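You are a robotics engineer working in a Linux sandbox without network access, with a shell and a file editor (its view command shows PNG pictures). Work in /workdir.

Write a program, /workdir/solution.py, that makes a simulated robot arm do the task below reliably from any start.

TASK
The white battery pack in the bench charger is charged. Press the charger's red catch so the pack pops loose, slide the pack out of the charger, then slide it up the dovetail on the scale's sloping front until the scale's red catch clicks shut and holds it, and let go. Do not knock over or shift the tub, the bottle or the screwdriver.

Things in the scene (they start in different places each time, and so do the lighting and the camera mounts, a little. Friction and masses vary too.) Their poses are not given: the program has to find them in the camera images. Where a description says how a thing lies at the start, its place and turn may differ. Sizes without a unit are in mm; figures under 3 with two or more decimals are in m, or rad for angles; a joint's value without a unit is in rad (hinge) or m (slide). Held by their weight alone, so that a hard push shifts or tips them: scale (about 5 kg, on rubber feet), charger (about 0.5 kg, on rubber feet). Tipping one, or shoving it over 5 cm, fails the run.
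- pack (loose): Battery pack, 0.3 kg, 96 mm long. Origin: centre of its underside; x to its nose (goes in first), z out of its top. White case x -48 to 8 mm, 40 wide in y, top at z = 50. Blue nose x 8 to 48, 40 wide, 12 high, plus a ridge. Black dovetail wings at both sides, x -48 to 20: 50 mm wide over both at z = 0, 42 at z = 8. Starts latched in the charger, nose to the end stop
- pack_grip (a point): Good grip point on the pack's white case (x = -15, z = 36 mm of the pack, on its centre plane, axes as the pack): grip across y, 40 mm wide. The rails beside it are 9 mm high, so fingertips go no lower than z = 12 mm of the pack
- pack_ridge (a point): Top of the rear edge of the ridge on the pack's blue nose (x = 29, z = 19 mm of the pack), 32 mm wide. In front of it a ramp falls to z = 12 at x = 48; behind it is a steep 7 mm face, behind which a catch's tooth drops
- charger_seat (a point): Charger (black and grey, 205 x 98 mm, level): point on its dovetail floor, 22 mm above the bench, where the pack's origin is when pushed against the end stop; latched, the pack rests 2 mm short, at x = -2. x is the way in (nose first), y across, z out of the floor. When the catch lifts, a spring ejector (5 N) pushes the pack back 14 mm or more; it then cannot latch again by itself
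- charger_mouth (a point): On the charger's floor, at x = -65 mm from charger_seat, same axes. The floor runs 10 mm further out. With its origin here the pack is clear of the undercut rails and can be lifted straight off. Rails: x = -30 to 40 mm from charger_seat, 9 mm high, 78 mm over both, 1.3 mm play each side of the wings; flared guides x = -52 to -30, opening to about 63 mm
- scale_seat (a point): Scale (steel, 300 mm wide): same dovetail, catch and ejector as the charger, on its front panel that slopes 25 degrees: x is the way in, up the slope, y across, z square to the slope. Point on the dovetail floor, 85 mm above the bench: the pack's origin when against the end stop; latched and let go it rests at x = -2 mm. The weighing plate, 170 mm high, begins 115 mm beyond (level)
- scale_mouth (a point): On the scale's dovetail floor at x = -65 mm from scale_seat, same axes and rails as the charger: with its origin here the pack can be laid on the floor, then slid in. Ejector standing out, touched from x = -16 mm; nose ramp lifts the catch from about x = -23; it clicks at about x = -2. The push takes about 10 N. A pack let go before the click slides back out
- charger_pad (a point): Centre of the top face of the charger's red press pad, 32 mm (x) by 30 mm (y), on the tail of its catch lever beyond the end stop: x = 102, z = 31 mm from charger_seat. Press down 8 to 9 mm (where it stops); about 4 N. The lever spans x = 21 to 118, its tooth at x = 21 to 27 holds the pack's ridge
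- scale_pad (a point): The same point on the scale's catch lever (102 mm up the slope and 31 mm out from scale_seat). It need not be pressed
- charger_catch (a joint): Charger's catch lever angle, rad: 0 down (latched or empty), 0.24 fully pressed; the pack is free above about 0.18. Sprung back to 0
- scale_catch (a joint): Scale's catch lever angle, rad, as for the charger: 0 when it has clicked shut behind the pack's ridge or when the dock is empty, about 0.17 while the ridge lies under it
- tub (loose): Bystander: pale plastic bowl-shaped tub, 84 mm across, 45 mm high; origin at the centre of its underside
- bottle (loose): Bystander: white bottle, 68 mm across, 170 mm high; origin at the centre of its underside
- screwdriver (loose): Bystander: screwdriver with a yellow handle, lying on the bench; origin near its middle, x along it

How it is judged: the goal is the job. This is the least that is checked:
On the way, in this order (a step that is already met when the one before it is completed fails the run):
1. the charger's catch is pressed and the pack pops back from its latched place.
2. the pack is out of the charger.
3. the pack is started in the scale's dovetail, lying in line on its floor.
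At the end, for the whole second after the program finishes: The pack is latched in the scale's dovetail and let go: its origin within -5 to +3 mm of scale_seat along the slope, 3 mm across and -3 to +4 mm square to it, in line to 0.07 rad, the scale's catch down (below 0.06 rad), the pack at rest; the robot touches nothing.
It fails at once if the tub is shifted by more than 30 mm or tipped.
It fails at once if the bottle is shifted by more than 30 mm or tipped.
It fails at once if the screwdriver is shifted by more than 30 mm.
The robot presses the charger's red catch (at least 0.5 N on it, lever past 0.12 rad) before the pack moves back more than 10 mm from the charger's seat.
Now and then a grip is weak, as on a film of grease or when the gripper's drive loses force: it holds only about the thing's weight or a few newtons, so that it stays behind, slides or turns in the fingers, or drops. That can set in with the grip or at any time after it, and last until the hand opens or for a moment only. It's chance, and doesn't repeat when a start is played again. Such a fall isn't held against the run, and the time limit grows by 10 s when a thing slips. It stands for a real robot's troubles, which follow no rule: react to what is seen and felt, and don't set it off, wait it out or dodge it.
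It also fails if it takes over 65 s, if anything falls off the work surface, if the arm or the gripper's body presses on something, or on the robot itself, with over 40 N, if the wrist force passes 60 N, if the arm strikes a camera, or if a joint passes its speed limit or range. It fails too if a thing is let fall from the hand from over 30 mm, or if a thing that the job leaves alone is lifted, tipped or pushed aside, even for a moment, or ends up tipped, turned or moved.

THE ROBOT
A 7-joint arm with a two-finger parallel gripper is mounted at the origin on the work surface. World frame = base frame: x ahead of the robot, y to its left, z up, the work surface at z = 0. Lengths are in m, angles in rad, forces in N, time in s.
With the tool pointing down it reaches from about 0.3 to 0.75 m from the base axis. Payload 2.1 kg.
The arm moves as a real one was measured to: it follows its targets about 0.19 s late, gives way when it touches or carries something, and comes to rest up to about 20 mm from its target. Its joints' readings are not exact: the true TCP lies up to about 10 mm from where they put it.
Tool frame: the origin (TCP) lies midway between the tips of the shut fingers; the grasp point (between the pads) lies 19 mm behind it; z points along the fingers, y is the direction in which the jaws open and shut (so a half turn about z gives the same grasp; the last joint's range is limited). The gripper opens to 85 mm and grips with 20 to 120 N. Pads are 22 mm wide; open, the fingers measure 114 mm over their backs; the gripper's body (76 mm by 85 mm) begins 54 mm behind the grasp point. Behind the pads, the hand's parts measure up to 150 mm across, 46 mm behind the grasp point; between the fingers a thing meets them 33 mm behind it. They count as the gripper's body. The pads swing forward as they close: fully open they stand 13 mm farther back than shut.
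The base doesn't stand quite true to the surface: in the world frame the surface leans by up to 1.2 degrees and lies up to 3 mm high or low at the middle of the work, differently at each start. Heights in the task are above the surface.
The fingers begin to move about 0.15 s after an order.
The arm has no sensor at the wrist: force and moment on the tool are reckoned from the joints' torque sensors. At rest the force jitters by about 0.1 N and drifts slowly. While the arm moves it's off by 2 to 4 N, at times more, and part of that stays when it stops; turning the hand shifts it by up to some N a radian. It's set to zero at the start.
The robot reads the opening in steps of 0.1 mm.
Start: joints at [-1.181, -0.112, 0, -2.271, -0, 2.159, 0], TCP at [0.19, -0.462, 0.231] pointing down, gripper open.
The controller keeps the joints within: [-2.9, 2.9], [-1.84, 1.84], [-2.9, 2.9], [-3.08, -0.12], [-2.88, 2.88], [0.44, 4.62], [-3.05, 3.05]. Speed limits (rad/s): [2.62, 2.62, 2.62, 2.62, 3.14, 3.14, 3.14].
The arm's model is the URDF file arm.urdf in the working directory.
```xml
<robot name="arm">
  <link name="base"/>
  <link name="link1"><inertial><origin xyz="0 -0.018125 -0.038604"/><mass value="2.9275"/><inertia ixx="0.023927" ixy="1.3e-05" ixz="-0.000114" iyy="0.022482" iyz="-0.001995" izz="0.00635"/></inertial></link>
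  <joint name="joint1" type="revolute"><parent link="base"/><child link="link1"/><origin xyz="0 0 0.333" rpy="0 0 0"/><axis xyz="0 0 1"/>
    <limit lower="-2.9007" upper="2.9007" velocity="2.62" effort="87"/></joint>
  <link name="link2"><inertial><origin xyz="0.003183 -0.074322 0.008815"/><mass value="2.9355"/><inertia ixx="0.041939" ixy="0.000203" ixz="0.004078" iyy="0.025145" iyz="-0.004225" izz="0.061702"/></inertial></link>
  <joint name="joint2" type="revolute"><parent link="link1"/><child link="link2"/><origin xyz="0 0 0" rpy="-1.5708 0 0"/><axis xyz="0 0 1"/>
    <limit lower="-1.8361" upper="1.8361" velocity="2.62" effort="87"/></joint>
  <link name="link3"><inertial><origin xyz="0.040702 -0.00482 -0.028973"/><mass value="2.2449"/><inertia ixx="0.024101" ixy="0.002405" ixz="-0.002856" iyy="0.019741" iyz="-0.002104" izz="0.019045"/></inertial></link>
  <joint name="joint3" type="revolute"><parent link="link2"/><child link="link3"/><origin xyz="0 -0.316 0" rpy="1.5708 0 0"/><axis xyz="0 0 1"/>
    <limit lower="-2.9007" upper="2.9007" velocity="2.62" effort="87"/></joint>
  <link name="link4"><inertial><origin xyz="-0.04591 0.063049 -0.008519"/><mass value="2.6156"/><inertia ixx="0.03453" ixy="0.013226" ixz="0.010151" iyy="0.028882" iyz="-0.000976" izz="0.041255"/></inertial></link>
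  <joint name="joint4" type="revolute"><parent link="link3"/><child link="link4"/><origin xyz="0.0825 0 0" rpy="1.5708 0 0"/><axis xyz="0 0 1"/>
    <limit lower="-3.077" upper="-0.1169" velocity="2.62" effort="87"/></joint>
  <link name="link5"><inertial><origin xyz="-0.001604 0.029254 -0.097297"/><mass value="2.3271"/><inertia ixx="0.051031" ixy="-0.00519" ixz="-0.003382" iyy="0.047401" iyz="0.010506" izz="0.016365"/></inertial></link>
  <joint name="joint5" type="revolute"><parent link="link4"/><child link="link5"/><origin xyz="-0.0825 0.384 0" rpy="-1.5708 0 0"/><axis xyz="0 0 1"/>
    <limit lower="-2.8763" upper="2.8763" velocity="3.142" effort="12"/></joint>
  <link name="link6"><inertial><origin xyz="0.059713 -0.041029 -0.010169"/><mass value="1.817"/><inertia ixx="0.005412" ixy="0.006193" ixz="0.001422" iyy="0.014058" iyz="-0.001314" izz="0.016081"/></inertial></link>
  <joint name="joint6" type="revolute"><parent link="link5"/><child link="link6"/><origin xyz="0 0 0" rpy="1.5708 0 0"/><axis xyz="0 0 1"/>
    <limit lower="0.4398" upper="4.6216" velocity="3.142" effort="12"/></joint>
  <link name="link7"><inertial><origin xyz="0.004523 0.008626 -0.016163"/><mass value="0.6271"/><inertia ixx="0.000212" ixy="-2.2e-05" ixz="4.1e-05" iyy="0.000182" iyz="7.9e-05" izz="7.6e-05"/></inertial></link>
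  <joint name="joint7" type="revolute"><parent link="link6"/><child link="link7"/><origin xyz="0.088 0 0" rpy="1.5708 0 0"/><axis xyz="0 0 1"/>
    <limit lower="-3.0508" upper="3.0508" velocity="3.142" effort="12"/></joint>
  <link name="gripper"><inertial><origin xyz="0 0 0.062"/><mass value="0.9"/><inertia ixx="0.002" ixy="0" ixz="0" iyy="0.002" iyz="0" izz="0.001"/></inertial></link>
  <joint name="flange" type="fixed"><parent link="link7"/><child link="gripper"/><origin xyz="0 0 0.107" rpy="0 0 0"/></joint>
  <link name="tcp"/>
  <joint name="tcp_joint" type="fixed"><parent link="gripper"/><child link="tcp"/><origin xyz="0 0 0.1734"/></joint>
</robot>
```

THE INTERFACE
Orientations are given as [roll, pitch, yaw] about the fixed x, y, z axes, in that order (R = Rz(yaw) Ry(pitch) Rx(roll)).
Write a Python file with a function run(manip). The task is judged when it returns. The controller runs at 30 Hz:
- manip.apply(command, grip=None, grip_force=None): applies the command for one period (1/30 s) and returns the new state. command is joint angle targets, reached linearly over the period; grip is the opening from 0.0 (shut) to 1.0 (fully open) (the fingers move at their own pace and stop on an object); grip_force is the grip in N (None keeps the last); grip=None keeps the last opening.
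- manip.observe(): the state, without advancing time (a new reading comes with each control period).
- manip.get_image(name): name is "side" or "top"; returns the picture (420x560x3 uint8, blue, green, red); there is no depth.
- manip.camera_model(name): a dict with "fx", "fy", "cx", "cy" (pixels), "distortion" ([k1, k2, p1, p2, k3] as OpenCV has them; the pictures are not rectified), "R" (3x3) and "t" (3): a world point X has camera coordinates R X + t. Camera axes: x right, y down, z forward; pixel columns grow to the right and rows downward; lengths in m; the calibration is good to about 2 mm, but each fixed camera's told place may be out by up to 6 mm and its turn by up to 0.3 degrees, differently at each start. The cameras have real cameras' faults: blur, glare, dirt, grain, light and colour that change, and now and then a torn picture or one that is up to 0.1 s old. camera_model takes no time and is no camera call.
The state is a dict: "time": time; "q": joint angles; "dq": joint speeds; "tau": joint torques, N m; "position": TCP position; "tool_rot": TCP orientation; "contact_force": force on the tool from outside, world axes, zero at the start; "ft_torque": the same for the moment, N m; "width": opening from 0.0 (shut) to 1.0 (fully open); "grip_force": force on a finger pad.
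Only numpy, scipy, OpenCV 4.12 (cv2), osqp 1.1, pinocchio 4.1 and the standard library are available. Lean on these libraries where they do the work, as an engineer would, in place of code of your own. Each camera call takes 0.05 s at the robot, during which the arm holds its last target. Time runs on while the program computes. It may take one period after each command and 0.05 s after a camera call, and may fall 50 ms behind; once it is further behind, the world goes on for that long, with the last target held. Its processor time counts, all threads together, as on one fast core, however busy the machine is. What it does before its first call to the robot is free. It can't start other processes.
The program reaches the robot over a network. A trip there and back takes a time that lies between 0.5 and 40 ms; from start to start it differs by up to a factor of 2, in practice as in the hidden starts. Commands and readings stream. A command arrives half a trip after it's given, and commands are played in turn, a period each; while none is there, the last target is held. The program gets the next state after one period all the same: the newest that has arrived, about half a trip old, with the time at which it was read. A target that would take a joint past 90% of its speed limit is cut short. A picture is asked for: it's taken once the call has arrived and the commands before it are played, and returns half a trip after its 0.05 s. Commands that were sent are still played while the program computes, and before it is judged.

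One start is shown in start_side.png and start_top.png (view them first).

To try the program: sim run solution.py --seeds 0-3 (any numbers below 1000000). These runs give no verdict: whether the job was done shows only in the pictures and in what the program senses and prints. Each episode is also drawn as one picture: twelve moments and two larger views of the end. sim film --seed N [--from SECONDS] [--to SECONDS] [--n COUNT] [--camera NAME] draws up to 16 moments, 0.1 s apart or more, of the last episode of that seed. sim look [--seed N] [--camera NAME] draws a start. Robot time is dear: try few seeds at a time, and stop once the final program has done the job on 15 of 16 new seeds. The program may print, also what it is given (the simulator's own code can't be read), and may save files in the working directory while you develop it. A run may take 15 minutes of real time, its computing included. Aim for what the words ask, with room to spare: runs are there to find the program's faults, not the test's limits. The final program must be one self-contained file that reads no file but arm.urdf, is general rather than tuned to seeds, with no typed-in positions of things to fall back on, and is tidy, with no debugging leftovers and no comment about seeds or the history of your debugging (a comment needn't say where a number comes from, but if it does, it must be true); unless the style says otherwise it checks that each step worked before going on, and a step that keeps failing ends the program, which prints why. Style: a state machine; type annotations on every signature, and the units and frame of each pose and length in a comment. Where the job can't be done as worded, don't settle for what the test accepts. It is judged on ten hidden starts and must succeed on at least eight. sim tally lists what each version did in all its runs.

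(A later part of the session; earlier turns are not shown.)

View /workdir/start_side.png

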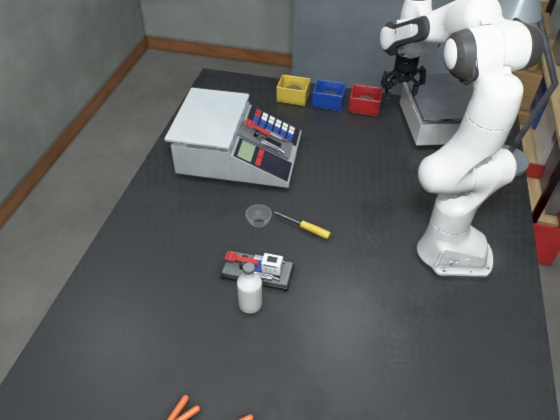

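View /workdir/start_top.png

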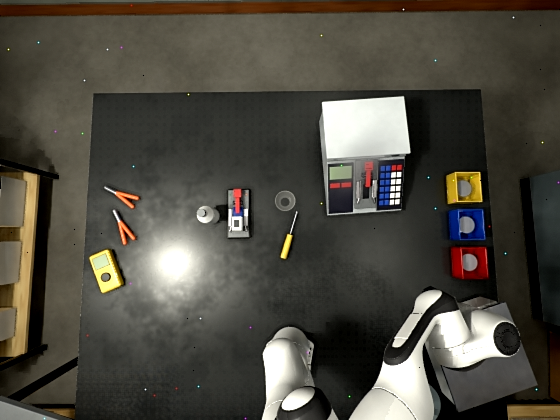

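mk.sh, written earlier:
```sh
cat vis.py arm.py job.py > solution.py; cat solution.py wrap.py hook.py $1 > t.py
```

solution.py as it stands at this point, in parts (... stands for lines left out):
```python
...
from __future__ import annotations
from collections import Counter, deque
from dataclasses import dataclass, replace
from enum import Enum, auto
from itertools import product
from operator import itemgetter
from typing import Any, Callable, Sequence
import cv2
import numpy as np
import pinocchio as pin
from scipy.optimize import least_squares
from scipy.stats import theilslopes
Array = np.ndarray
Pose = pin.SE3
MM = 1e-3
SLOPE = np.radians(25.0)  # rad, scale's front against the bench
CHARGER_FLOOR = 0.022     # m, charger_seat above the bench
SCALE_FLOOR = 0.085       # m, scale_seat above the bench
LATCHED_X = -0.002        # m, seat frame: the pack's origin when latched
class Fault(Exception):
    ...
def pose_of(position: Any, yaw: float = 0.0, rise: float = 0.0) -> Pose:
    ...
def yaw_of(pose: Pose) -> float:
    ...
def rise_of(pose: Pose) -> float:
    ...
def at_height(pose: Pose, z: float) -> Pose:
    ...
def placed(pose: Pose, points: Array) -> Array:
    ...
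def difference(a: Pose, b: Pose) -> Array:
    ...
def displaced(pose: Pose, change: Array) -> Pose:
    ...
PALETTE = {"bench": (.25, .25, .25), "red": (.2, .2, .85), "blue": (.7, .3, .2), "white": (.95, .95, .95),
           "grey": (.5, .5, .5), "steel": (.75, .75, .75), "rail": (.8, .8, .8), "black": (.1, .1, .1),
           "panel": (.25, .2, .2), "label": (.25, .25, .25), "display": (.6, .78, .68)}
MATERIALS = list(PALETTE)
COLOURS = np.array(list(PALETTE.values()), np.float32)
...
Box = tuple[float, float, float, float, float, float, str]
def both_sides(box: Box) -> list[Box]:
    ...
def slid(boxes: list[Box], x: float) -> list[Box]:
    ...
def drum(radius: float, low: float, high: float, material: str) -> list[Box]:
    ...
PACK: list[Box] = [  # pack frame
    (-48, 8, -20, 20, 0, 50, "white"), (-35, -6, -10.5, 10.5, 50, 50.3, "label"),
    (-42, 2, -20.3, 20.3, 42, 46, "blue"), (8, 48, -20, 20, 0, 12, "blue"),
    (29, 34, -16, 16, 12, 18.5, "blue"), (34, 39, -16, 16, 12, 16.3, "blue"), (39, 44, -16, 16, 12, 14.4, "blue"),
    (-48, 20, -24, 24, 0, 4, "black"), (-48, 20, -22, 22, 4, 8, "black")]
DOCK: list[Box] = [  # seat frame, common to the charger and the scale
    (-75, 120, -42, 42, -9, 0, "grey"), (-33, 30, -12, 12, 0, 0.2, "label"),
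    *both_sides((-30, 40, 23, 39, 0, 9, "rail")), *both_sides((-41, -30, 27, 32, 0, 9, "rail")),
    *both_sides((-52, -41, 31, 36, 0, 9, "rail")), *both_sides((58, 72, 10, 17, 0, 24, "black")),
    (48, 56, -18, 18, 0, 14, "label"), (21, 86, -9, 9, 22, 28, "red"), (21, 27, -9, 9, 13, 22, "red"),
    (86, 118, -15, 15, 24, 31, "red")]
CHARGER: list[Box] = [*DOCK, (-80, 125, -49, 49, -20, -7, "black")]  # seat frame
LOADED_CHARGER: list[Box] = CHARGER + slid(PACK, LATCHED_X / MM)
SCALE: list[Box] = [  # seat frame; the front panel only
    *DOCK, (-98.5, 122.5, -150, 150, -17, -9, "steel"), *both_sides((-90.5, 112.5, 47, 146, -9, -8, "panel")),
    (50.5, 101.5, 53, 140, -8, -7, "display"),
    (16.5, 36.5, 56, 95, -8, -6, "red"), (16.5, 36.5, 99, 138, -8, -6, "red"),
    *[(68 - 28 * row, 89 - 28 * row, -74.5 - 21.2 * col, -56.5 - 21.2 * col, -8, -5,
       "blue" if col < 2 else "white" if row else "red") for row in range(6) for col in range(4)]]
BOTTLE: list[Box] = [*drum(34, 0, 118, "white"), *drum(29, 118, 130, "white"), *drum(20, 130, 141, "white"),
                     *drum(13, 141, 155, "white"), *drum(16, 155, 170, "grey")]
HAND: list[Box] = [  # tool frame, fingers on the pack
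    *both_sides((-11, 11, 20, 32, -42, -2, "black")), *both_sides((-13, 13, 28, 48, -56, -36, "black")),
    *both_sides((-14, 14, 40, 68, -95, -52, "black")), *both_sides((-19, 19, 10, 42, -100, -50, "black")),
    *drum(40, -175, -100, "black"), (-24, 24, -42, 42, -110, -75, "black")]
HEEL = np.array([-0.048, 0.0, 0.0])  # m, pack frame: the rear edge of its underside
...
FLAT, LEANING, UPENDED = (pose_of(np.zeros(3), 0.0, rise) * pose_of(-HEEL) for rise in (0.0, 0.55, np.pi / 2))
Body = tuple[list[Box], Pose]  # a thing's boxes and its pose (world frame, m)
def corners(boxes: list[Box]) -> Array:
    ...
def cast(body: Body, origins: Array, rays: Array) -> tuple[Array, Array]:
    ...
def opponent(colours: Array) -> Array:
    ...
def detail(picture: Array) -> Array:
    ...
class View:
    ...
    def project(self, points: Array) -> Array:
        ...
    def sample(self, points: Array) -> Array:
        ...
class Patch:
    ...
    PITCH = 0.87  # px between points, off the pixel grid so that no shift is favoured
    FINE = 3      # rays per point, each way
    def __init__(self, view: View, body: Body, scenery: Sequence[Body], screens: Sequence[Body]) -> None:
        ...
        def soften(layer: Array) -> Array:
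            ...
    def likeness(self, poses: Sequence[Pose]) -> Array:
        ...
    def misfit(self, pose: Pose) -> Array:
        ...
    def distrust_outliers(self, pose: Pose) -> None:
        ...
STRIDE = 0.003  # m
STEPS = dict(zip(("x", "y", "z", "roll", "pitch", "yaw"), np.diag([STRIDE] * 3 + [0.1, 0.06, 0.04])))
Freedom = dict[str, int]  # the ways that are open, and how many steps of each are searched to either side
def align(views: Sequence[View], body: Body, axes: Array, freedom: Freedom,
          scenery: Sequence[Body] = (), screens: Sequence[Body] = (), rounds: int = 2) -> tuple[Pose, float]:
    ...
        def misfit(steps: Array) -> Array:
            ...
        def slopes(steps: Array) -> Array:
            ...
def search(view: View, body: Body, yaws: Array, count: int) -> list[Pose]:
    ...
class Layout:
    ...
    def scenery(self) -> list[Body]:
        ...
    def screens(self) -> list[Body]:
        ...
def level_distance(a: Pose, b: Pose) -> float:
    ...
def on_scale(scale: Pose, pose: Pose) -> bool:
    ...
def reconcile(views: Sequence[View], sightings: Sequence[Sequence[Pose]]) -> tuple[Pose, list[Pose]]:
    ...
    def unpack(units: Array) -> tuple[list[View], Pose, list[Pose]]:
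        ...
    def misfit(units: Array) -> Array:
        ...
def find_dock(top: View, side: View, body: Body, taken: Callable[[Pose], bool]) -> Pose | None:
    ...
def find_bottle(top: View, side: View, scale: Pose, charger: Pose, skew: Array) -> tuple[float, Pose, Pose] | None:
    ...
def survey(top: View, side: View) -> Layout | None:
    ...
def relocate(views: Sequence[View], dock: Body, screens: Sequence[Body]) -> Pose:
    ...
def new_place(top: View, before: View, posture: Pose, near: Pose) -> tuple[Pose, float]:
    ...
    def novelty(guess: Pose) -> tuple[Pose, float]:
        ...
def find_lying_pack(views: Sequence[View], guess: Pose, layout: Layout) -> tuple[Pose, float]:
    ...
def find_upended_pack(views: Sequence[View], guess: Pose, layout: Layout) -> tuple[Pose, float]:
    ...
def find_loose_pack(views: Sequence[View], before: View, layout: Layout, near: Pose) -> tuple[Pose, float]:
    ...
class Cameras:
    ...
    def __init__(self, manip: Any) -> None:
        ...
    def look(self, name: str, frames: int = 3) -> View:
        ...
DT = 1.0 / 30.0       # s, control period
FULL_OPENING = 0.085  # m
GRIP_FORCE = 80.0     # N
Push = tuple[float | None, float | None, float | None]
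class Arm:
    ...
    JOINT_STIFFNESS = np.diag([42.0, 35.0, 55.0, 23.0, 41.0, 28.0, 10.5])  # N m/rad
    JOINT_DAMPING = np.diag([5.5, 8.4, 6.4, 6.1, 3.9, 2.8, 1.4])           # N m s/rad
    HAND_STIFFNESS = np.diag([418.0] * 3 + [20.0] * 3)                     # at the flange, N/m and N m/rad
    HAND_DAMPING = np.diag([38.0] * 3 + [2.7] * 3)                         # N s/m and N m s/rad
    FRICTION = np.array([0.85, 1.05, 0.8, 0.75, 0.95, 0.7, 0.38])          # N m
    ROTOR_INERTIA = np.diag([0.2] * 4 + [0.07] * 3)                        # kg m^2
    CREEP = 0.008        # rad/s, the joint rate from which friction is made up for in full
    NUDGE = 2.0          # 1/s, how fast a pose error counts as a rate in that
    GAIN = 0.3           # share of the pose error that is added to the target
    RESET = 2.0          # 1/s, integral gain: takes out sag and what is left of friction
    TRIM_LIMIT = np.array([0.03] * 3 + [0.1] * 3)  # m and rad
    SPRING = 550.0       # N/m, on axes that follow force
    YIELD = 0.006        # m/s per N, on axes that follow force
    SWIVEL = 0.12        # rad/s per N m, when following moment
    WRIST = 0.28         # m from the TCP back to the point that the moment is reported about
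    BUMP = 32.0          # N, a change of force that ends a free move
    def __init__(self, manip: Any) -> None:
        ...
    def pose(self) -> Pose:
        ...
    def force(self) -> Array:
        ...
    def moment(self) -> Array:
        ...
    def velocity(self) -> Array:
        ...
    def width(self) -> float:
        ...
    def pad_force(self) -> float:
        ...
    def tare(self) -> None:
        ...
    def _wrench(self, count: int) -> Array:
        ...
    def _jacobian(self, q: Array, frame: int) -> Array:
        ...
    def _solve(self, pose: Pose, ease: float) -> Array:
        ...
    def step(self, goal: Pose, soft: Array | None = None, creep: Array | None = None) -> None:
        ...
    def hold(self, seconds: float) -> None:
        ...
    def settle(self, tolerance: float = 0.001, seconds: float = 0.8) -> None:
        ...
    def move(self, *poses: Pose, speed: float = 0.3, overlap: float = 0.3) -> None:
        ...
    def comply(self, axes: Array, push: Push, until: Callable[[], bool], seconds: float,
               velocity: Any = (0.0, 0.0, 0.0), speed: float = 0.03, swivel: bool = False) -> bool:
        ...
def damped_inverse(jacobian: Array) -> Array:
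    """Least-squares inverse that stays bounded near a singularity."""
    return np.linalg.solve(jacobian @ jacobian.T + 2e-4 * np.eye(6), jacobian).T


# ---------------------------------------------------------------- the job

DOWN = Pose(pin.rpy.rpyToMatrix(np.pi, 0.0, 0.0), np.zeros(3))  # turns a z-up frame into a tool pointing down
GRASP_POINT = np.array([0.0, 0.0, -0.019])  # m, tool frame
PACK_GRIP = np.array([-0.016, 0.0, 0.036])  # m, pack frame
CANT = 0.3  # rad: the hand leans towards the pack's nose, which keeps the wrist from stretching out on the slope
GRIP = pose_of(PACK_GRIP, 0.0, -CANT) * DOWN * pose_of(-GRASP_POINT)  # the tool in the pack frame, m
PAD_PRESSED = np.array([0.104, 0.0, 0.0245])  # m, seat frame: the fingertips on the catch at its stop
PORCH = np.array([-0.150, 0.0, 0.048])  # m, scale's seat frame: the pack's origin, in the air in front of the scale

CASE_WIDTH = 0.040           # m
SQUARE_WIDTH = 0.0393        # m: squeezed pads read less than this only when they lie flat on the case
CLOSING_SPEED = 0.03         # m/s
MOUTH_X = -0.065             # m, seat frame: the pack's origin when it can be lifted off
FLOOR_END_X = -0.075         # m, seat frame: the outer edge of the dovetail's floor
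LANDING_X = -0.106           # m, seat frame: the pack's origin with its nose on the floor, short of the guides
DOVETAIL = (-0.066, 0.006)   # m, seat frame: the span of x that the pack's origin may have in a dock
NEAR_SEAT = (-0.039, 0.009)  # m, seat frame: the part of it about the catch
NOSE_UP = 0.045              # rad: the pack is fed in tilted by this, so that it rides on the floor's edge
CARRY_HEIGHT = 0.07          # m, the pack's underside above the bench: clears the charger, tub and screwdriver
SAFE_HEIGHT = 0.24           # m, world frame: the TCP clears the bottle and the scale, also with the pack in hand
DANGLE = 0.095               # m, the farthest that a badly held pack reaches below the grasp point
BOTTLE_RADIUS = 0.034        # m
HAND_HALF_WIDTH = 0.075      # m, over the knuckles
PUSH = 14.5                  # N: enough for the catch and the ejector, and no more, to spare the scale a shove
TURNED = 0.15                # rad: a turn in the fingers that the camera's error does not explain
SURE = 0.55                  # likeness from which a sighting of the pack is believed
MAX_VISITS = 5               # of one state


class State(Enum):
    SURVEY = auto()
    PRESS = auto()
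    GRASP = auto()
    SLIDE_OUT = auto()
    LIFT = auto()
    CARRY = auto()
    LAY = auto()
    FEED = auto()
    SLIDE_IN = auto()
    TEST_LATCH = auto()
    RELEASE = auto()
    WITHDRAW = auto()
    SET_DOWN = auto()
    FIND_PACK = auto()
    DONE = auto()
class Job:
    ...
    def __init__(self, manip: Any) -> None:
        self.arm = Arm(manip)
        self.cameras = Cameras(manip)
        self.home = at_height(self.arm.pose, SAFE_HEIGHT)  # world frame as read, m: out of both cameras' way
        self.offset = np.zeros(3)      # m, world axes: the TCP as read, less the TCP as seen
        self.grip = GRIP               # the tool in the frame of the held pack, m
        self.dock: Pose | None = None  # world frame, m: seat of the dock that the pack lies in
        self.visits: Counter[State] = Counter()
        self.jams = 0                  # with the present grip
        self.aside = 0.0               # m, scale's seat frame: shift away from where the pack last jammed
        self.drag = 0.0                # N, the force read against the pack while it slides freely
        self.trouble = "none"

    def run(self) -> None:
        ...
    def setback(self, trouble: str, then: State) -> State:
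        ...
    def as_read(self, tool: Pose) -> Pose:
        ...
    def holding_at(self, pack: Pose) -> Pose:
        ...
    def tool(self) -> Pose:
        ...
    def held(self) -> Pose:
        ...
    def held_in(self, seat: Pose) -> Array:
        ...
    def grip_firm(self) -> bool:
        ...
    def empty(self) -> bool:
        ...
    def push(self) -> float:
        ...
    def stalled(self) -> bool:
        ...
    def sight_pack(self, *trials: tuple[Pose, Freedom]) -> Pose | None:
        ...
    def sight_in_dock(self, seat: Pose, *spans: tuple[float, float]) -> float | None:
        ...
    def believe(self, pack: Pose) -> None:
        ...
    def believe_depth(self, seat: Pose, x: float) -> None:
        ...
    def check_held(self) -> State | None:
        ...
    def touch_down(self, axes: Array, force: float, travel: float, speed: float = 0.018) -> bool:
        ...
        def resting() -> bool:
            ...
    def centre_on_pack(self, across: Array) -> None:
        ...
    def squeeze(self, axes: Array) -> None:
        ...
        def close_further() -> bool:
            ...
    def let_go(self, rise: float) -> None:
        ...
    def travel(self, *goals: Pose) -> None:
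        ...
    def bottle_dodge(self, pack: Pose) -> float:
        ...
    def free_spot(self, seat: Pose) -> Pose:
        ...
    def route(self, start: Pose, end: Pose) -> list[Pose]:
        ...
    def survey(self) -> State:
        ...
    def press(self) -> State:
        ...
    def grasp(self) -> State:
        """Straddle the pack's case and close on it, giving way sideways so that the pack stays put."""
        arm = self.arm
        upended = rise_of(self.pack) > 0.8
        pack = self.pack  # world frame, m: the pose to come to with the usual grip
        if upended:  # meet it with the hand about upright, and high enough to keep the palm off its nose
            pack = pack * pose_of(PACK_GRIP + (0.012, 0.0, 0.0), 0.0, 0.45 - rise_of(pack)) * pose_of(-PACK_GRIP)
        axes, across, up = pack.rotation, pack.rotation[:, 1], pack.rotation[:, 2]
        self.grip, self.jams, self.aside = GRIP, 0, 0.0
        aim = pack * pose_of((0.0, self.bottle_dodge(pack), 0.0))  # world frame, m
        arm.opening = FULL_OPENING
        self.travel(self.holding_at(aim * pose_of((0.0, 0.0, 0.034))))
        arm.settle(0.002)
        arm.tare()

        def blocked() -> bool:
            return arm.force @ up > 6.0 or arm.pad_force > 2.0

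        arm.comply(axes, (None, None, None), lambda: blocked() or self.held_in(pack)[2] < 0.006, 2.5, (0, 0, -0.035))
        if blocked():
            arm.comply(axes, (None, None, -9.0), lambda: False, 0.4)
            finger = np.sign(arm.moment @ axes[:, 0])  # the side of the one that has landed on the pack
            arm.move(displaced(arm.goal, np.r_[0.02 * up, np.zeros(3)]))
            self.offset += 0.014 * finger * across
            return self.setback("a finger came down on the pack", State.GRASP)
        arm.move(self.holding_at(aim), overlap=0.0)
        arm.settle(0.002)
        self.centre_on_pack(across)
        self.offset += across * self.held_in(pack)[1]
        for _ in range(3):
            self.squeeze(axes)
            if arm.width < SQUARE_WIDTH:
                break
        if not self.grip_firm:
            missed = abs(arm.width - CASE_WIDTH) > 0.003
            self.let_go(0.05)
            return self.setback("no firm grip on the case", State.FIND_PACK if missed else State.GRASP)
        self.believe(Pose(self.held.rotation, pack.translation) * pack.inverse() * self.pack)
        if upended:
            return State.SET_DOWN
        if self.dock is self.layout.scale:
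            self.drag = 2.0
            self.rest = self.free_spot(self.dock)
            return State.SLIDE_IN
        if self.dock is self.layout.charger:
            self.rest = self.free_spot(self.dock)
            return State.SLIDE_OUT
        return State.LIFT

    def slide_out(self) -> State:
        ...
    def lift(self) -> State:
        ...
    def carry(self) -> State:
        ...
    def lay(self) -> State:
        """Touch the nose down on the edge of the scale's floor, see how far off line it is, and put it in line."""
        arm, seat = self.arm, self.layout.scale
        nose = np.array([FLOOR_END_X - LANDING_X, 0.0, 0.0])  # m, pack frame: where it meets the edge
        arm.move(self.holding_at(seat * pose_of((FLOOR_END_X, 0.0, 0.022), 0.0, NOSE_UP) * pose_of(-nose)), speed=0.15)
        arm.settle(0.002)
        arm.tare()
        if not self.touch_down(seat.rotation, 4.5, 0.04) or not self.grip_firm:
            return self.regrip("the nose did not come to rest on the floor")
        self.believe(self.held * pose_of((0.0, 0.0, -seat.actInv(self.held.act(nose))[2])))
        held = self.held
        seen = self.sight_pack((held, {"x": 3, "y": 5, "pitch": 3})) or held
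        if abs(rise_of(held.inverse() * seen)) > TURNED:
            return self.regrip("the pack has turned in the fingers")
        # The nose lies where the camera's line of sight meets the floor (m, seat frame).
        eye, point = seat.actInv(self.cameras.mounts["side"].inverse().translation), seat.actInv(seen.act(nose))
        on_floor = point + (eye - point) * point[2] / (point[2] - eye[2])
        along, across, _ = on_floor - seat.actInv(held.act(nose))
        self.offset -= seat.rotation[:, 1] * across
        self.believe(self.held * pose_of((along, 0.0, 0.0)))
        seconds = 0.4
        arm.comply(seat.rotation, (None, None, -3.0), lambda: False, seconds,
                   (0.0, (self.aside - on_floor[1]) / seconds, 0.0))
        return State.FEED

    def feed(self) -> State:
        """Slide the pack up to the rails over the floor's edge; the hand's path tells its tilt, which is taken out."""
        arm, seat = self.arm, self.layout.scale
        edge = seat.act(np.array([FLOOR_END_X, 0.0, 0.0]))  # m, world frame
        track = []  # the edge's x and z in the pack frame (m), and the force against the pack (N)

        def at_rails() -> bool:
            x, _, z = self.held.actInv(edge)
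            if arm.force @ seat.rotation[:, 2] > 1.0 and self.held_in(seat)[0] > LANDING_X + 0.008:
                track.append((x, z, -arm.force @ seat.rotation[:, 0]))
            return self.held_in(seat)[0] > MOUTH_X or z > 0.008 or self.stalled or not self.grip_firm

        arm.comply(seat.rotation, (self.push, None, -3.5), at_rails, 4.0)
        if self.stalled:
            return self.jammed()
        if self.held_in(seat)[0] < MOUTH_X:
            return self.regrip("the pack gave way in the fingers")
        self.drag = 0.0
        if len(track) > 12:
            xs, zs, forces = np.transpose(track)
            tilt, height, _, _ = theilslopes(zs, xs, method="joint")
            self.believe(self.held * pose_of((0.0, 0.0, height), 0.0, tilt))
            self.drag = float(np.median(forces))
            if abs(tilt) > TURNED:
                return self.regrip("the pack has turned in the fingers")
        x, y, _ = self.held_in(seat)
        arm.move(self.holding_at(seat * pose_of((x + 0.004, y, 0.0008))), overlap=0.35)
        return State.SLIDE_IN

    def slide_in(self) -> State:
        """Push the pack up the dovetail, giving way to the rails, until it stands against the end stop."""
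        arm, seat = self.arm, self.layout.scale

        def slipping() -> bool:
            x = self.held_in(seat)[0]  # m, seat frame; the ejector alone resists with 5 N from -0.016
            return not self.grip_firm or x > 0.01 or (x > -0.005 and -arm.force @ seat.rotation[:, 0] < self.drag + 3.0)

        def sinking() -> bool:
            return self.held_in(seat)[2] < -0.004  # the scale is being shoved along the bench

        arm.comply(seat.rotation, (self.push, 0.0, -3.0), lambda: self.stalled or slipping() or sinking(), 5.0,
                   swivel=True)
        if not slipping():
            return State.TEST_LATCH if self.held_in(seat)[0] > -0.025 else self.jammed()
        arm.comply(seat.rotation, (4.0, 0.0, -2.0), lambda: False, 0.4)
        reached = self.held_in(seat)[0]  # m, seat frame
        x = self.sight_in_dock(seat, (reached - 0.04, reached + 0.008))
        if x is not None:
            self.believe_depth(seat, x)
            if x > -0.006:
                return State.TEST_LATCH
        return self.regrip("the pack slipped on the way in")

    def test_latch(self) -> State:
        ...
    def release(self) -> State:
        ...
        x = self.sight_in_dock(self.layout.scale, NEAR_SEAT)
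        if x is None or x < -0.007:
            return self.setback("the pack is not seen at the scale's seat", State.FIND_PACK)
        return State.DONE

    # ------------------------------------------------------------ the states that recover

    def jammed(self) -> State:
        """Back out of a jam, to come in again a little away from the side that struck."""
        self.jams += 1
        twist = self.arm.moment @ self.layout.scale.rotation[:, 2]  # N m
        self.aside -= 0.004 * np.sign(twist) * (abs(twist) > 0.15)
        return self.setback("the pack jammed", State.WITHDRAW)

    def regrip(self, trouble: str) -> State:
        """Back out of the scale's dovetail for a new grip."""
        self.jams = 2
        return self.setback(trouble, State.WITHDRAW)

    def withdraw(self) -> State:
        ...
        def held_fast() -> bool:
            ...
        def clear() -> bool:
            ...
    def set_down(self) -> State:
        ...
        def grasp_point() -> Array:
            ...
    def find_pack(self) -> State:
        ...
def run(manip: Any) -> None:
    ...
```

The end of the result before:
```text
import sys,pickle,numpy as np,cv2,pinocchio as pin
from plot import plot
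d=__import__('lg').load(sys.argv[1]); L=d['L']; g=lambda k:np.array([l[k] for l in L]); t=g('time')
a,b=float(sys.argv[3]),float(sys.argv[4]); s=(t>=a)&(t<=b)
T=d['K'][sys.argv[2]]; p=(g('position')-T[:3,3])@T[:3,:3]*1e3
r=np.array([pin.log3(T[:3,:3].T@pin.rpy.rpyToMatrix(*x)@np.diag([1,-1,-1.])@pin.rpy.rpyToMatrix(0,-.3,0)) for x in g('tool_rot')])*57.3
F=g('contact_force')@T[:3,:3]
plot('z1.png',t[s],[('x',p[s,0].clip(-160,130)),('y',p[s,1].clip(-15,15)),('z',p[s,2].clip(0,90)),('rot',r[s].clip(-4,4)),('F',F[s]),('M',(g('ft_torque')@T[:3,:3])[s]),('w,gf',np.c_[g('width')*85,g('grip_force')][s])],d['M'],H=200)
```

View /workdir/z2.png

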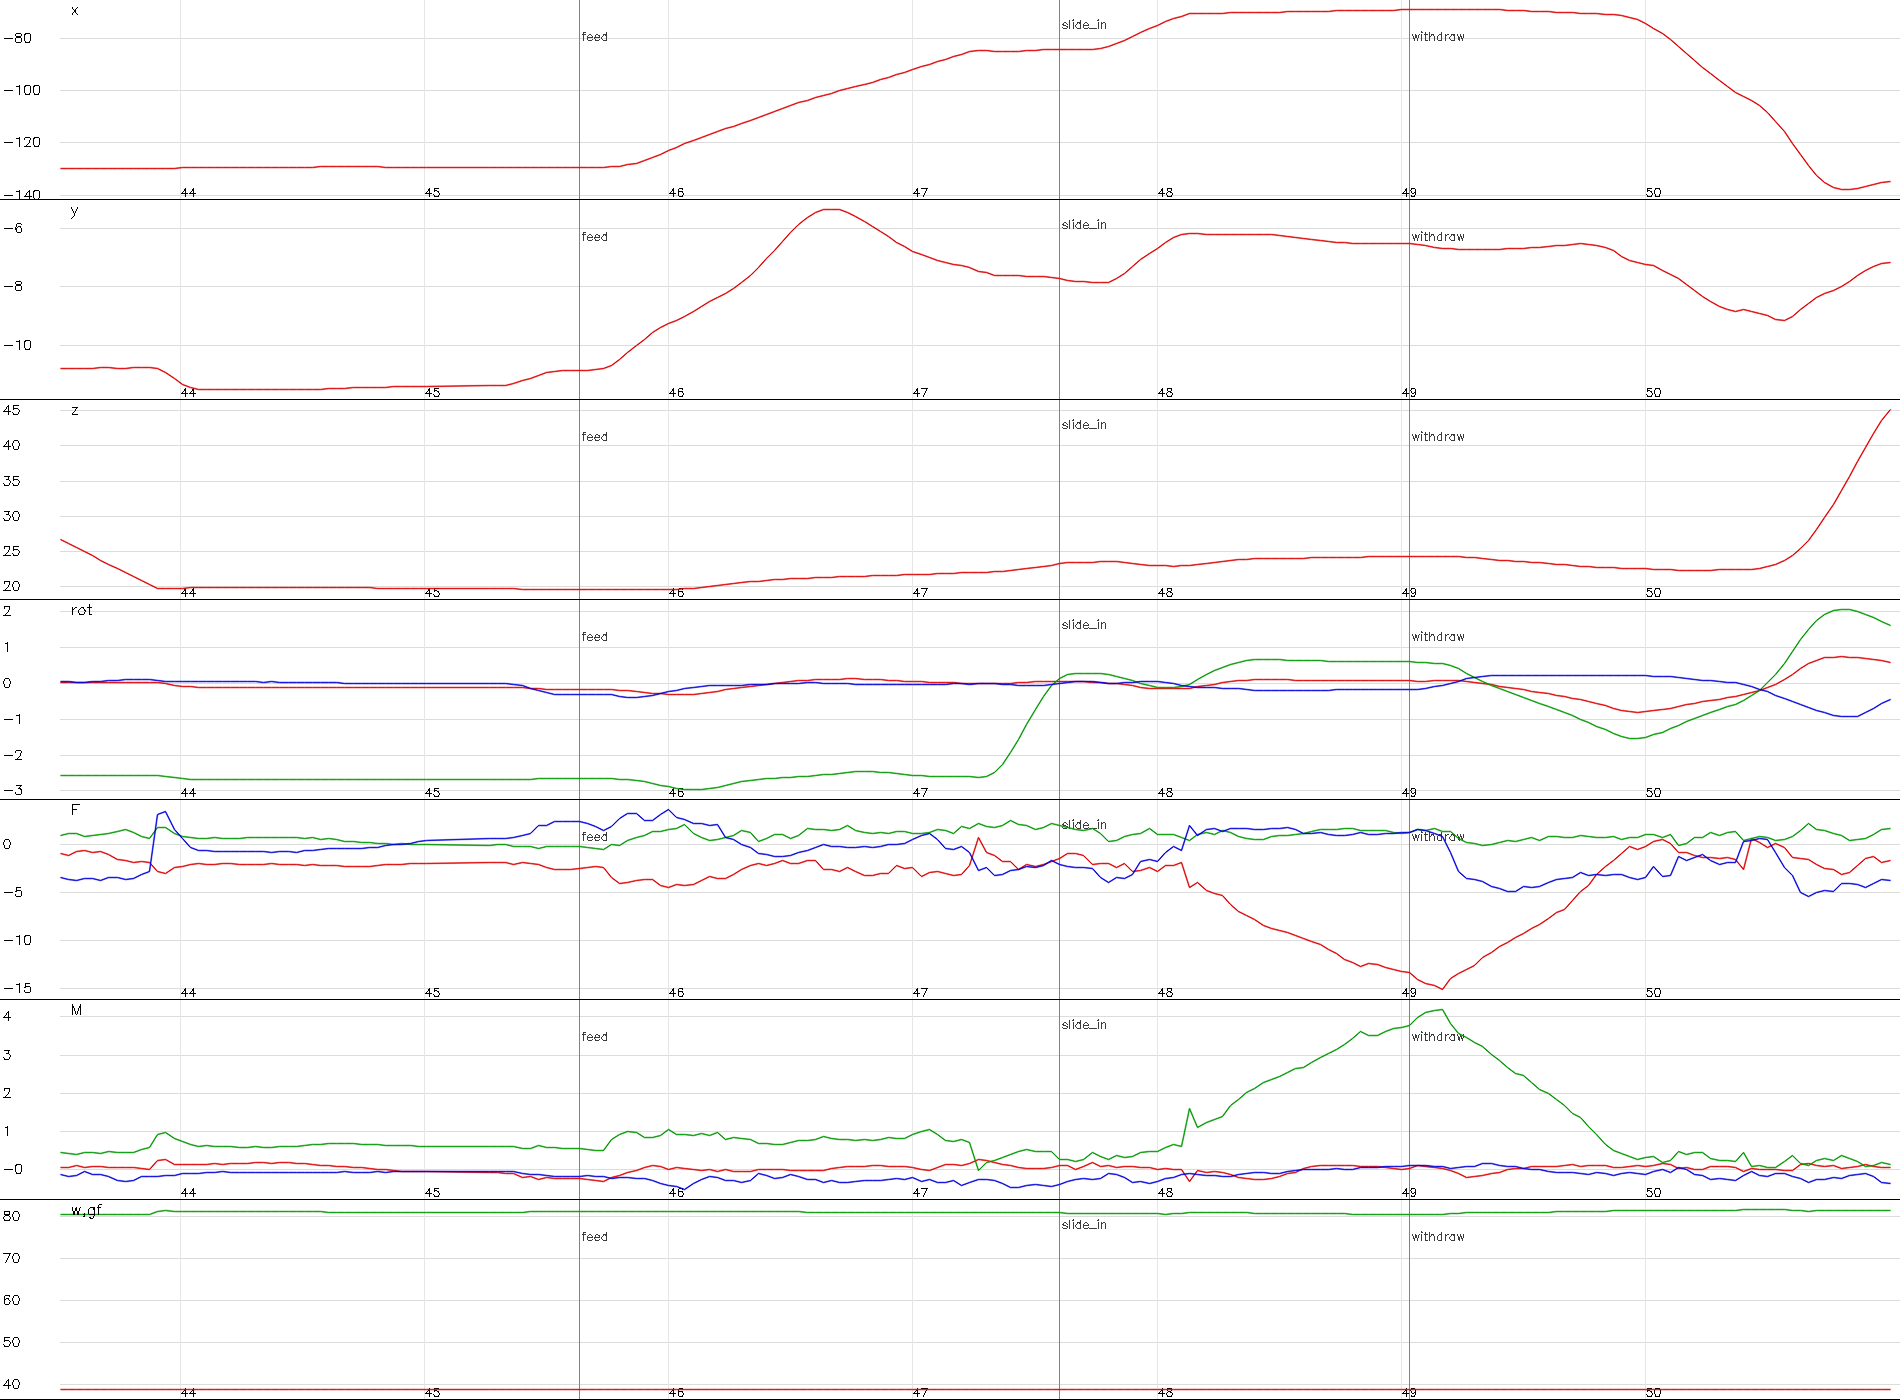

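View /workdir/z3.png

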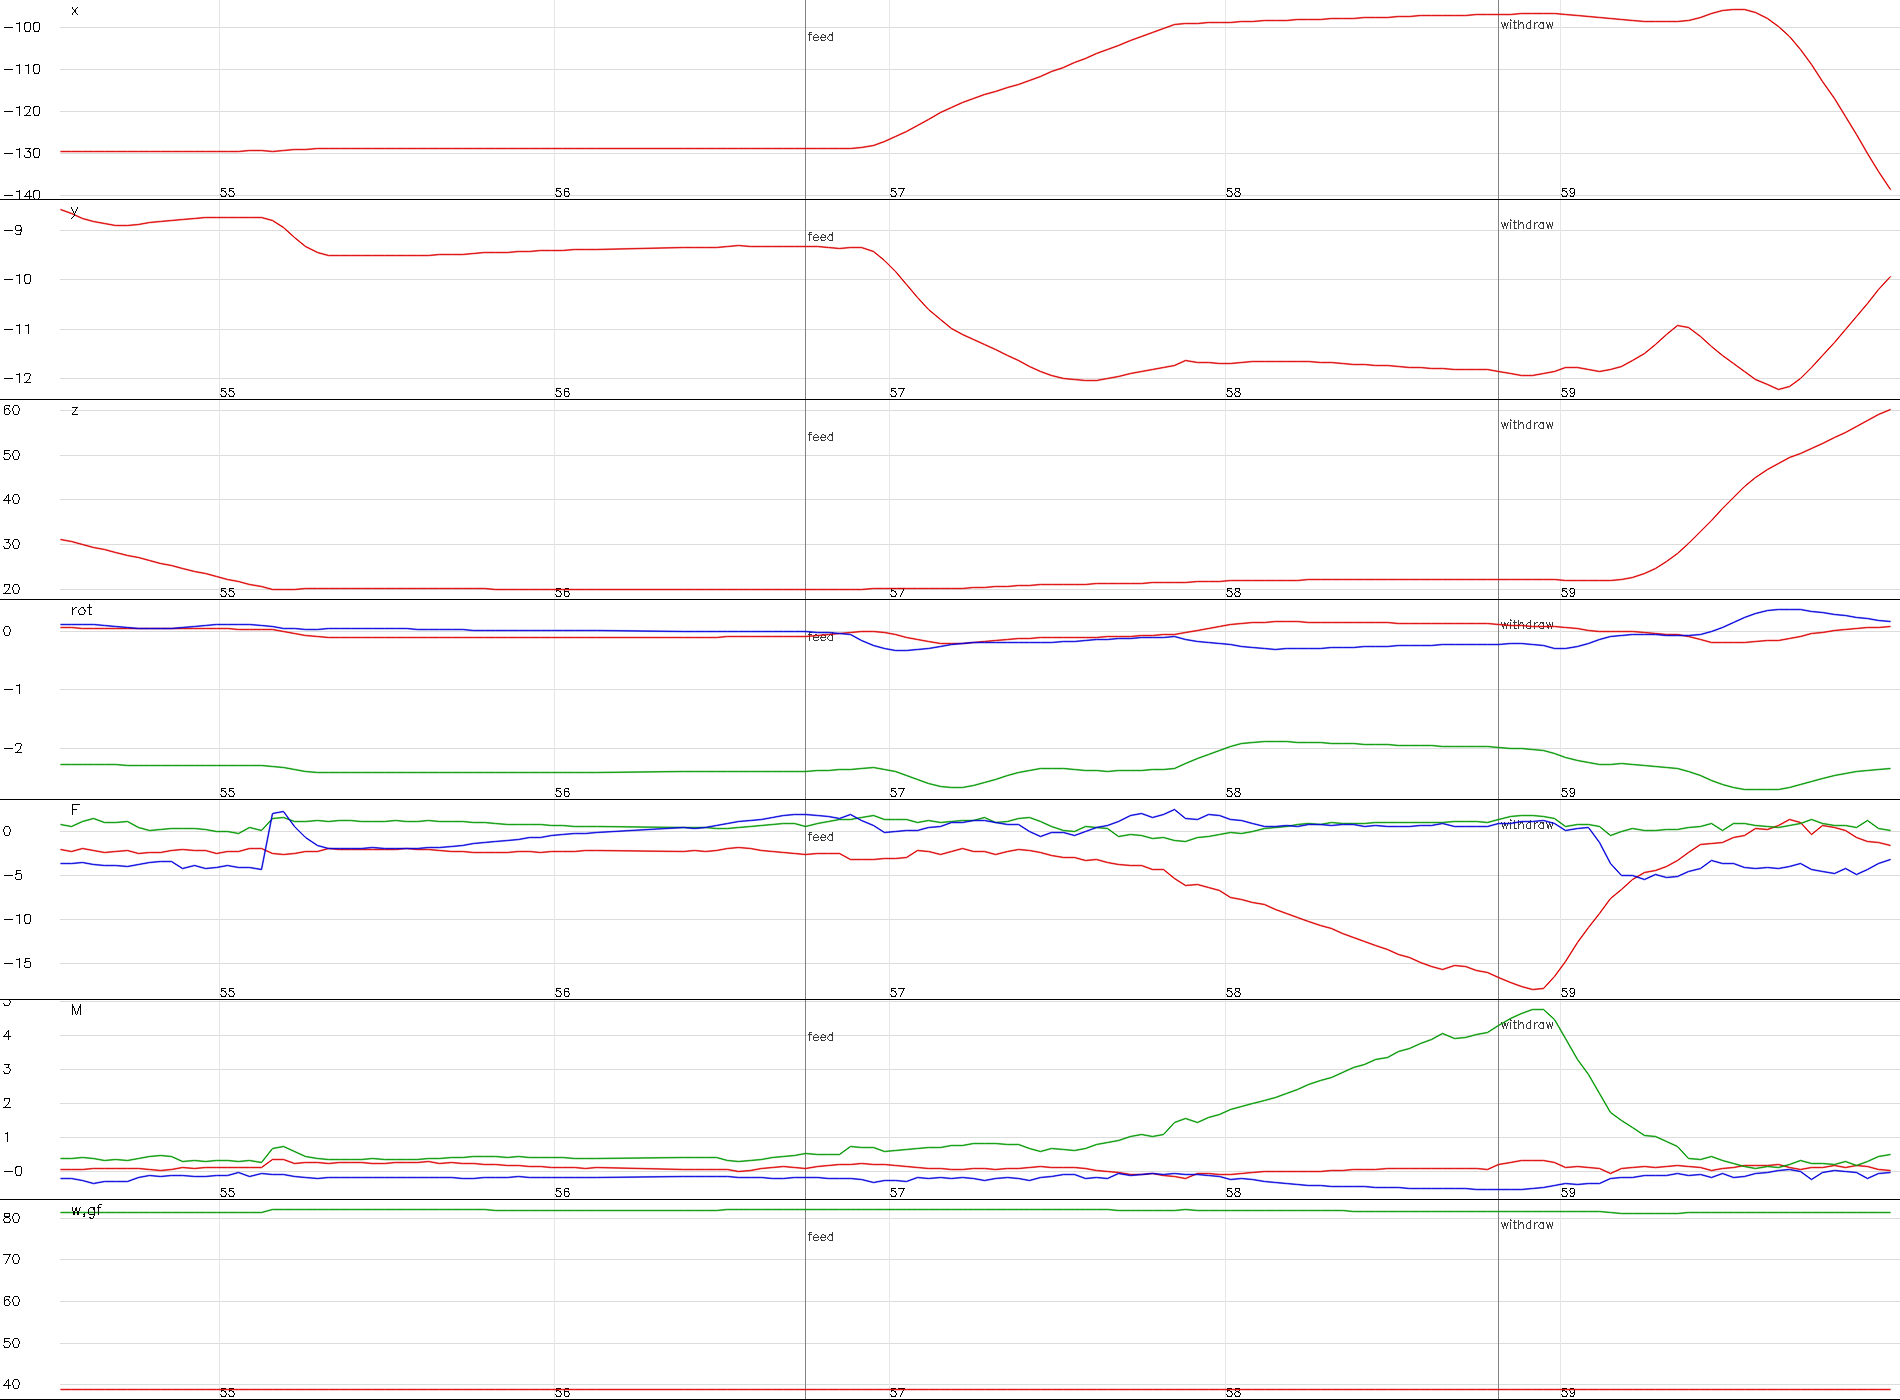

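```bash
cd /workdir; python3 - <<'E'
def rep(a,b):
    global s
    assert s.count(a)==1,(s.count(a),a)
    s=s.replace(a,b)
s=open('job.py').read()
a=s.index("    def jammed(self)"); b=s.index("    def regrip(")
s=s[:a]+'''    def wriggle(self) -> State:
        """Free a wing caught on a guide or a rail: sweep across under a light push, first away from where it struck."""
        arm, seat = self.arm, self.layout.scale
        away = -np.sign(arm.moment @ seat.rotation[:, 2])
        start = self.held_in(seat)  # m, seat frame

        def freed() -> bool:
            return self.held_in(seat)[0] > start[0] + 0.003

        for side in (away, -away):
            arm.comply(seat.rotation, (8.0, 8.0 * side, -5.0),
                       lambda: freed() or side * (self.held_in(seat) - start)[1] > 0.007, 1.8, speed=0.02)
            if freed():
                arm.hold(0.2)
                return State.FEED if start[0] < MOUTH_X else State.SLIDE_IN
        self.jams += 1
        return self.setback("the pack stays jammed", State.WITHDRAW)

'''+s[b:]
rep("    WITHDRAW = auto()\n","    WRIGGLE = auto()\n    WITHDRAW = auto()\n")
rep('''            return self.jammed()
        if self.held_in''','''            return self.setback("the pack caught on a guide", State.WRIGGLE)
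        if self.held_in''')
rep('''            return State.TEST_LATCH if self.held_in(seat)[0] > -0.025 else self.jammed()
''','''            if self.held_in(seat)[0] < -0.025:
                return self.setback("the pack caught on a rail", State.WRIGGLE)
            return State.TEST_LATCH
''')
rep("        self.aside = 0.0               # m, scale's seat frame: shift away from where the pack last jammed\n","")
rep("self.grip, self.jams, self.aside = GRIP, 0, 0.0","self.grip, self.jams = GRIP, 0")
rep('''        arm.comply(seat.rotation, (None, None, -3.0), lambda: False, seconds,
                   (0.0, (self.aside - on_floor[1]) / seconds, 0.0))''','''        arm.comply(seat.rotation, (None, None, -3.0), lambda: False, seconds, (0.0, -on_floor[1] / seconds, 0.0))''')
rep("y, 0.0008))","y, 0.0003))")
rep("(self.push, 0.0, -3.0)","(self.push, 0.0, -4.0)")
rep("# with the present grip","# lasting ones, with the present grip")
open('job.py','w').write(s)
E
cat > i2.py <<'E'

def TEST(w):
    import os
    for k,mode in enumerate(MODES):
        try: os.close(os.open('slots/%d'%k,os.O_CREAT|os.O_EXCL)); break
        except FileExistsError: pass
    print('MODE',mode); dy,pitch,roll=mode
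    lay,si=Job.lay,Job.slide_in; st={}
    def l(self):
        r=lay(self)
        if 'l' not in st: st['l']=1; self.arm.comply(self.layout.scale.rotation,(None,None,-3.),lambda:False,.8,(0,dy/.8,0))
        return r
    def s(self):
        if 's' not in st and (pitch or roll):
            st['s']=1; self.arm.move(displaced(self.arm.goal,np.r_[self.layout.scale.rotation@[0,0,abs(roll)*.025],self.layout.scale.rotation@[roll,-pitch,0]]))
        return si(self)
    Job.lay,Job.slide_in=l,s
MODES=[(.009,0,0),(-.009,0,0),(.003,.04,0),(-.003,.025,-.03)]
E
rm -rf slots; mkdir slots; sh mk.sh i2.py; awk 'length>120{print FILENAME":"FNR": "$0}' solution.py; sim run t.py --seeds 26-29 | grep -v drawn | cut -c1-170
```

```text
seed 26: ran (36.02 s, 1.57 s of it while the program computed)
  peaks (forces smoothed over 0.04 s; joint_speed as a share of its limit): {'wrist_N': 15.19, 'joint_speed': 0.48}
  printed:
    logs/065523_859.pkl
    MODE (0.009, 0, 0)
     C [489.5 246.2  21.4] S [ 562.2 -264.4   85.4] bottle [ 10.7 113.5 -22. ] True
      9.4 press      off [0.  0.  2.3] grip [0. 0. 0.] 0.0 held [-45.3  -5.7  75.9] w 7.9/0 <0.90 [-16.1  -0.    0. ] -0.0>
     14.6 grasp      off [-1.4 -7.   2.3] grip [-0.3  0.3  0.3] 0.0 held [-46.1   0.    0. ] w 39.0/79 
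     15.6 slide_out  off [-1.4 -7.   2.3] grip [1.5 0.3 0.3] 0.0 held [-69.6  -1.7  -0.2] w 39.0/79 <0.66 [-1.8  0.  -0. ] -0.0> <0.52 [6.2 0.  0. ] -0.0>
     17.1 lift       off [-1.4 -7.   2.3] grip [1.5 0.3 0.3] 0.0 held [-72.1  -3.8  46.9] w 38.9/80 <0.78 [ 0.7 -0.   4. ] -1.0> <0.78 [ 0.7 -0.   4. ] -1.0> <0.27 [-18.5
     21.3 carry      off [-1.4 -7.   2.3] grip [1.5 0.3 0.3] 0.0 held [-149.2    0.1   46.8] w 38.9/80 <0.94 [ 0.7  0.  -3.5] 0.8>
     24.8 lay        off [ -1.1 -10.4   2.3] grip [-3.6  0.3  0.1] 0.0 held [-100.     2.3   -1. ] w 38.9/80 <0.94 [ 5.5  4.7 -0. ] 1.4>
    27.4 s: the pack caught on a guide; next WRIGGLE
     27.4 feed       off [ -1.1 -10.4   2.3] grip [-3.6  0.3  0.1] 0.0 held [-74.4   6.3   0.8] w 38.9/80 
     28.7 wriggle    off [ -1.1 -10.4   2.3] grip [-3.6  0.3  0.1] 0.0 held [-59.7  -2.2   1.7] w 38.9/80 
     29.2 feed       off [ -1.1 -10.4   2.3] grip [-3.6  0.3  0.1] 0.0 held [-59.8   2.1   1.4] w 38.9/80 
     32.0 slide_in   off [ -1.1 -10.4   2.3] grip [-3.6  0.3  0.1] 0.0 held [0.5 0.2 1.9] w 38.9/80 
     33.1 test_latch off [ -1.1 -10.4   2.3] grip [-3.6  0.3  0.1] 0.0 held [-0.5  0.1  1.9] w 38.9/80 
     34.5 release    off [ -1.1 -10.4   2.3] grip [-3.6  0.3  0.1] 0.0 held [27.1  3.1 87.5] w 66.0/0 <0.84 [13.9  0.   0. ] -0.0>
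    The pack is latched in the scale.
seed 27: ran (38.34 s, 1.27 s of it while the program computed)
  peaks (forces smoothed over 0.04 s; joint_speed as a share of its limit): {'wrist_N': 15.82, 'joint_speed': 0.45}
  printed:
    logs/065523_999.pkl
    MODE (-0.009, 0, 0)
     C [448.4 246.2  23.9] S [ 541.5 -263.6   82.8] bottle [-30.1 125.9 -22. ] False
      9.0 press      off [0.  0.  7.5] grip [0. 0. 0.] 0.0 held [-47.8  -6.5  75.9] w 7.9/0 <0.91 [-19.5  -0.    0. ] 0.0>
     14.1 grasp      off [-0.5 -2.6  7.5] grip [ 0.2  0.5 -0.1] 0.0 held [-49.5  -0.    0. ] w 38.9/79 
     15.0 slide_out  off [-0.5 -2.6  7.5] grip [-0.8  0.5 -0.1] 0.0 held [-65.9   2.   -0.3] w 38.9/79 <0.79 [1. 0. 0.] 0.0> <0.32 [ 5.5  0.  -0. ] 0.0>
     16.3 lift       off [-0.5 -2.6  7.5] grip [-0.8  0.5 -0.1] 0.0 held [-68.7   1.7  46.5] w 38.9/79 <0.80 [-1.2  0.   3.3] -0.6> <0.80 [-1.2  0.   3.3] -0.6> <0.45 [-1
     21.6 carry      off [-0.5 -2.6  7.5] grip [-0.8  0.5 -0.1] 0.0 held [-150.7   -0.4   49.7] w 38.9/79 <0.90 [4.3 0.  0.1] -0.2>
     25.0 lay        off [-0.5 -2.6  7.5] grip [-5.2  0.5 -1.2] 0.0 held [-101.4   -0.5   -1.3] w 38.9/80 <0.88 [ 4.4  0.4 -0. ] 0.3>
    27.5 s: the pack caught on a guide; next WRIGGLE
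     27.5 feed       off [-0.5 -2.6  7.5] grip [-5.2  0.5 -1.2] 0.0 held [-78.9  -7.5   1.2] w 38.9/79 
     31.0 wriggle    off [-0.5 -2.6  7.5] grip [-5.2  0.5 -1.2] 0.0 held [-63.    0.5   2.4] w 38.9/82 
     31.5 feed       off [-0.5 -2.6  7.5] grip [-5.2  0.5 -1.2] 0.0 held [-61.7  -2.9   1.4] w 38.9/82 
     34.4 slide_in   off [-0.5 -2.6  7.5] grip [-5.2  0.5 -1.2] 0.0 held [-2.  -0.2  3.1] w 38.9/81 
     35.5 test_latch off [-0.5 -2.6  7.5] grip [-5.2  0.5 -1.2] 0.0 held [-2.9 -0.2  2.9] w 38.9/82 
     36.8 release    off [-0.5 -2.6  7.5] grip [-5.2  0.5 -1.2] 0.0 held [25.4 -2.8 87.3] w 66.0/0 <0.87 [12.3 -0.   0. ] 0.0>
    The pack is latched in the scale.
seed 28: ran (32.07 s, 0.57 s of it while the program computed)
  peaks (forces smoothed over 0.04 s; joint_speed as a share of its limit): {'wrist_N': 16.28, 'joint_speed': 0.56}
  printed:
    logs/065524_381.pkl
    MODE (0.003, 0.04, 0)
     C [504.8 347.6  22.8] S [ 634.7 -137.9   85.3] bottle [-23.1 127.4 -22. ] True
      9.0 press      off [0. 0. 9.] grip [0. 0. 0.] 0.0 held [-45.8  -5.4  75.7] w 7.9/0 <0.90 [-17.7   0.   -0. ] 0.0>
     13.2 grasp      off [ 1.6 -5.5  9. ] grip [ 0.1 -0.1  0.6] 0.0 held [-47.7   0.   -0. ] w 38.8/79 
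     14.2 slide_out  off [ 1.6 -5.5  9. ] grip [ 0.8 -0.1  0.6] 0.0 held [-68.   -1.6  -0.4] w 38.8/79 <0.88 [-0.6 -0.  -0. ] 0.0>
     15.5 lift       off [ 1.6 -5.5  9. ] grip [ 0.8 -0.1  0.6] 0.0 held [-70.6  -2.6  46.4] w 38.8/80 <0.88 [ 1.  -0.  -1.8] 1.9>
     18.6 carry      off [ 1.6 -5.5  9. ] grip [ 0.8 -0.1  0.6] -0.0 held [-150.6    0.6   48. ] w 38.8/80 <0.88 [3.  0.  0.7] 2.4>
     22.0 lay        off [ 1.9 -3.9  9. ] grip [-3.3 -0.1  0.9] 0.0 held [-101.2   -1.4   -0.3] w 38.8/80 <0.87 [ 4.2 -0.2  0. ] 2.7>
     24.6 feed       off [ 1.9 -3.9  9. ] grip [-2.2 -0.1  2.3] -1.6 held [-60.6   1.9   1.1] w 38.8/81 
     28.0 slide_in   off [ 1.9 -3.9  9. ] grip [-2.2 -0.1  2.3] -1.6 held [-1.5 -1.1  1.9] w 38.8/81 
     29.2 test_latch off [ 1.9 -3.9  9. ] grip [-2.2 -0.1  2.3] -1.6 held [-2.6 -1.5  2.2] w 38.8/81 
     30.6 release    off [ 1.9 -3.9  9. ] grip [-2.2 -0.1  2.3] -1.6 held [22.5  0.  86.9] w 66.0/0 <0.80 [12.7  0.  -0. ] 0.0>
    The pack is latched in the scale.
seed 29: ran (33.6 s, 0.68 s of it while the program computed)
  peaks (forces smoothed over 0.04 s; joint_speed as a share of its limit): {'wrist_N': 15.45, 'joint_speed': 0.52}
  printed:
    logs/065524_952.pkl
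    MODE (-0.003, 0.025, -0.03)
     C [458.5 197.2  19.4] S [ 545.6 -283.3   87.9] bottle [ 36.4 121.8 -22. ] True
      9.6 press      off [0. 0. 5.] grip [0. 0. 0.] 0.0 held [-40.    0.1  76.1] w 7.9/0 <0.94 [-11.1  -0.   -0. ] -0.0>
     14.4 grasp      off [-0.4 -6.   5.1] grip [-0.1  0.4  0.1] 0.0 held [-41.1  -0.   -0. ] w 38.8/80 
     15.6 slide_out  off [-0.4 -6.   5.1] grip [-0.4  0.4  0.1] 0.0 held [-66.8  -1.4  -0.2] w 38.8/80 <0.89 [ 0.2 -0.  -0. ] -0.0>
     16.9 lift       off [-0.4 -6.   5.1] grip [-0.4  0.4  0.1] 0.0 held [-68.8  -2.2  47.1] w 38.8/80 <0.89 [-0.  0.  1.] 0.5>
     20.1 carry      off [-0.4 -6.   5.1] grip [-0.4  0.4  0.1] 0.0 held [-148.7    0.4   46.8] w 38.8/80 <0.92 [ 0.   0.  -3.4] 0.5>
     23.5 lay        off [-0.3 -4.5  5.1] grip [-3.1  0.4  3.3] -0.0 held [-102.4   -1.6   -0.9] w 38.8/81 <0.92 [ 2.9 -0.6  0. ] 1.2>
     26.1 feed       off [-0.3 -4.5  5.1] grip [-2.3  0.4  4.3] -1.0 held [-62.2  -3.4   1. ] w 38.8/81 
     29.6 slide_in   off [-0.3 -4.5  5.1] grip [-2.3  0.4  4.3] -1.0 held [-1.  -2.1  1.4] w 38.8/81 
     30.7 test_latch off [-0.3 -4.5  5.1] grip [-2.3  0.4  4.3] -1.0 held [-2.  -2.1  1.6] w 38.8/81 
     32.1 release    off [-0.3 -4.5  5.1] grip [-2.3  0.4  4.3] -1.0 held [23.6 -0.2 87. ] w 66.0/0 <0.92 [12.3  0.  -0. ] -0.0>
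    The pack is latched in the scale.
4 run
```

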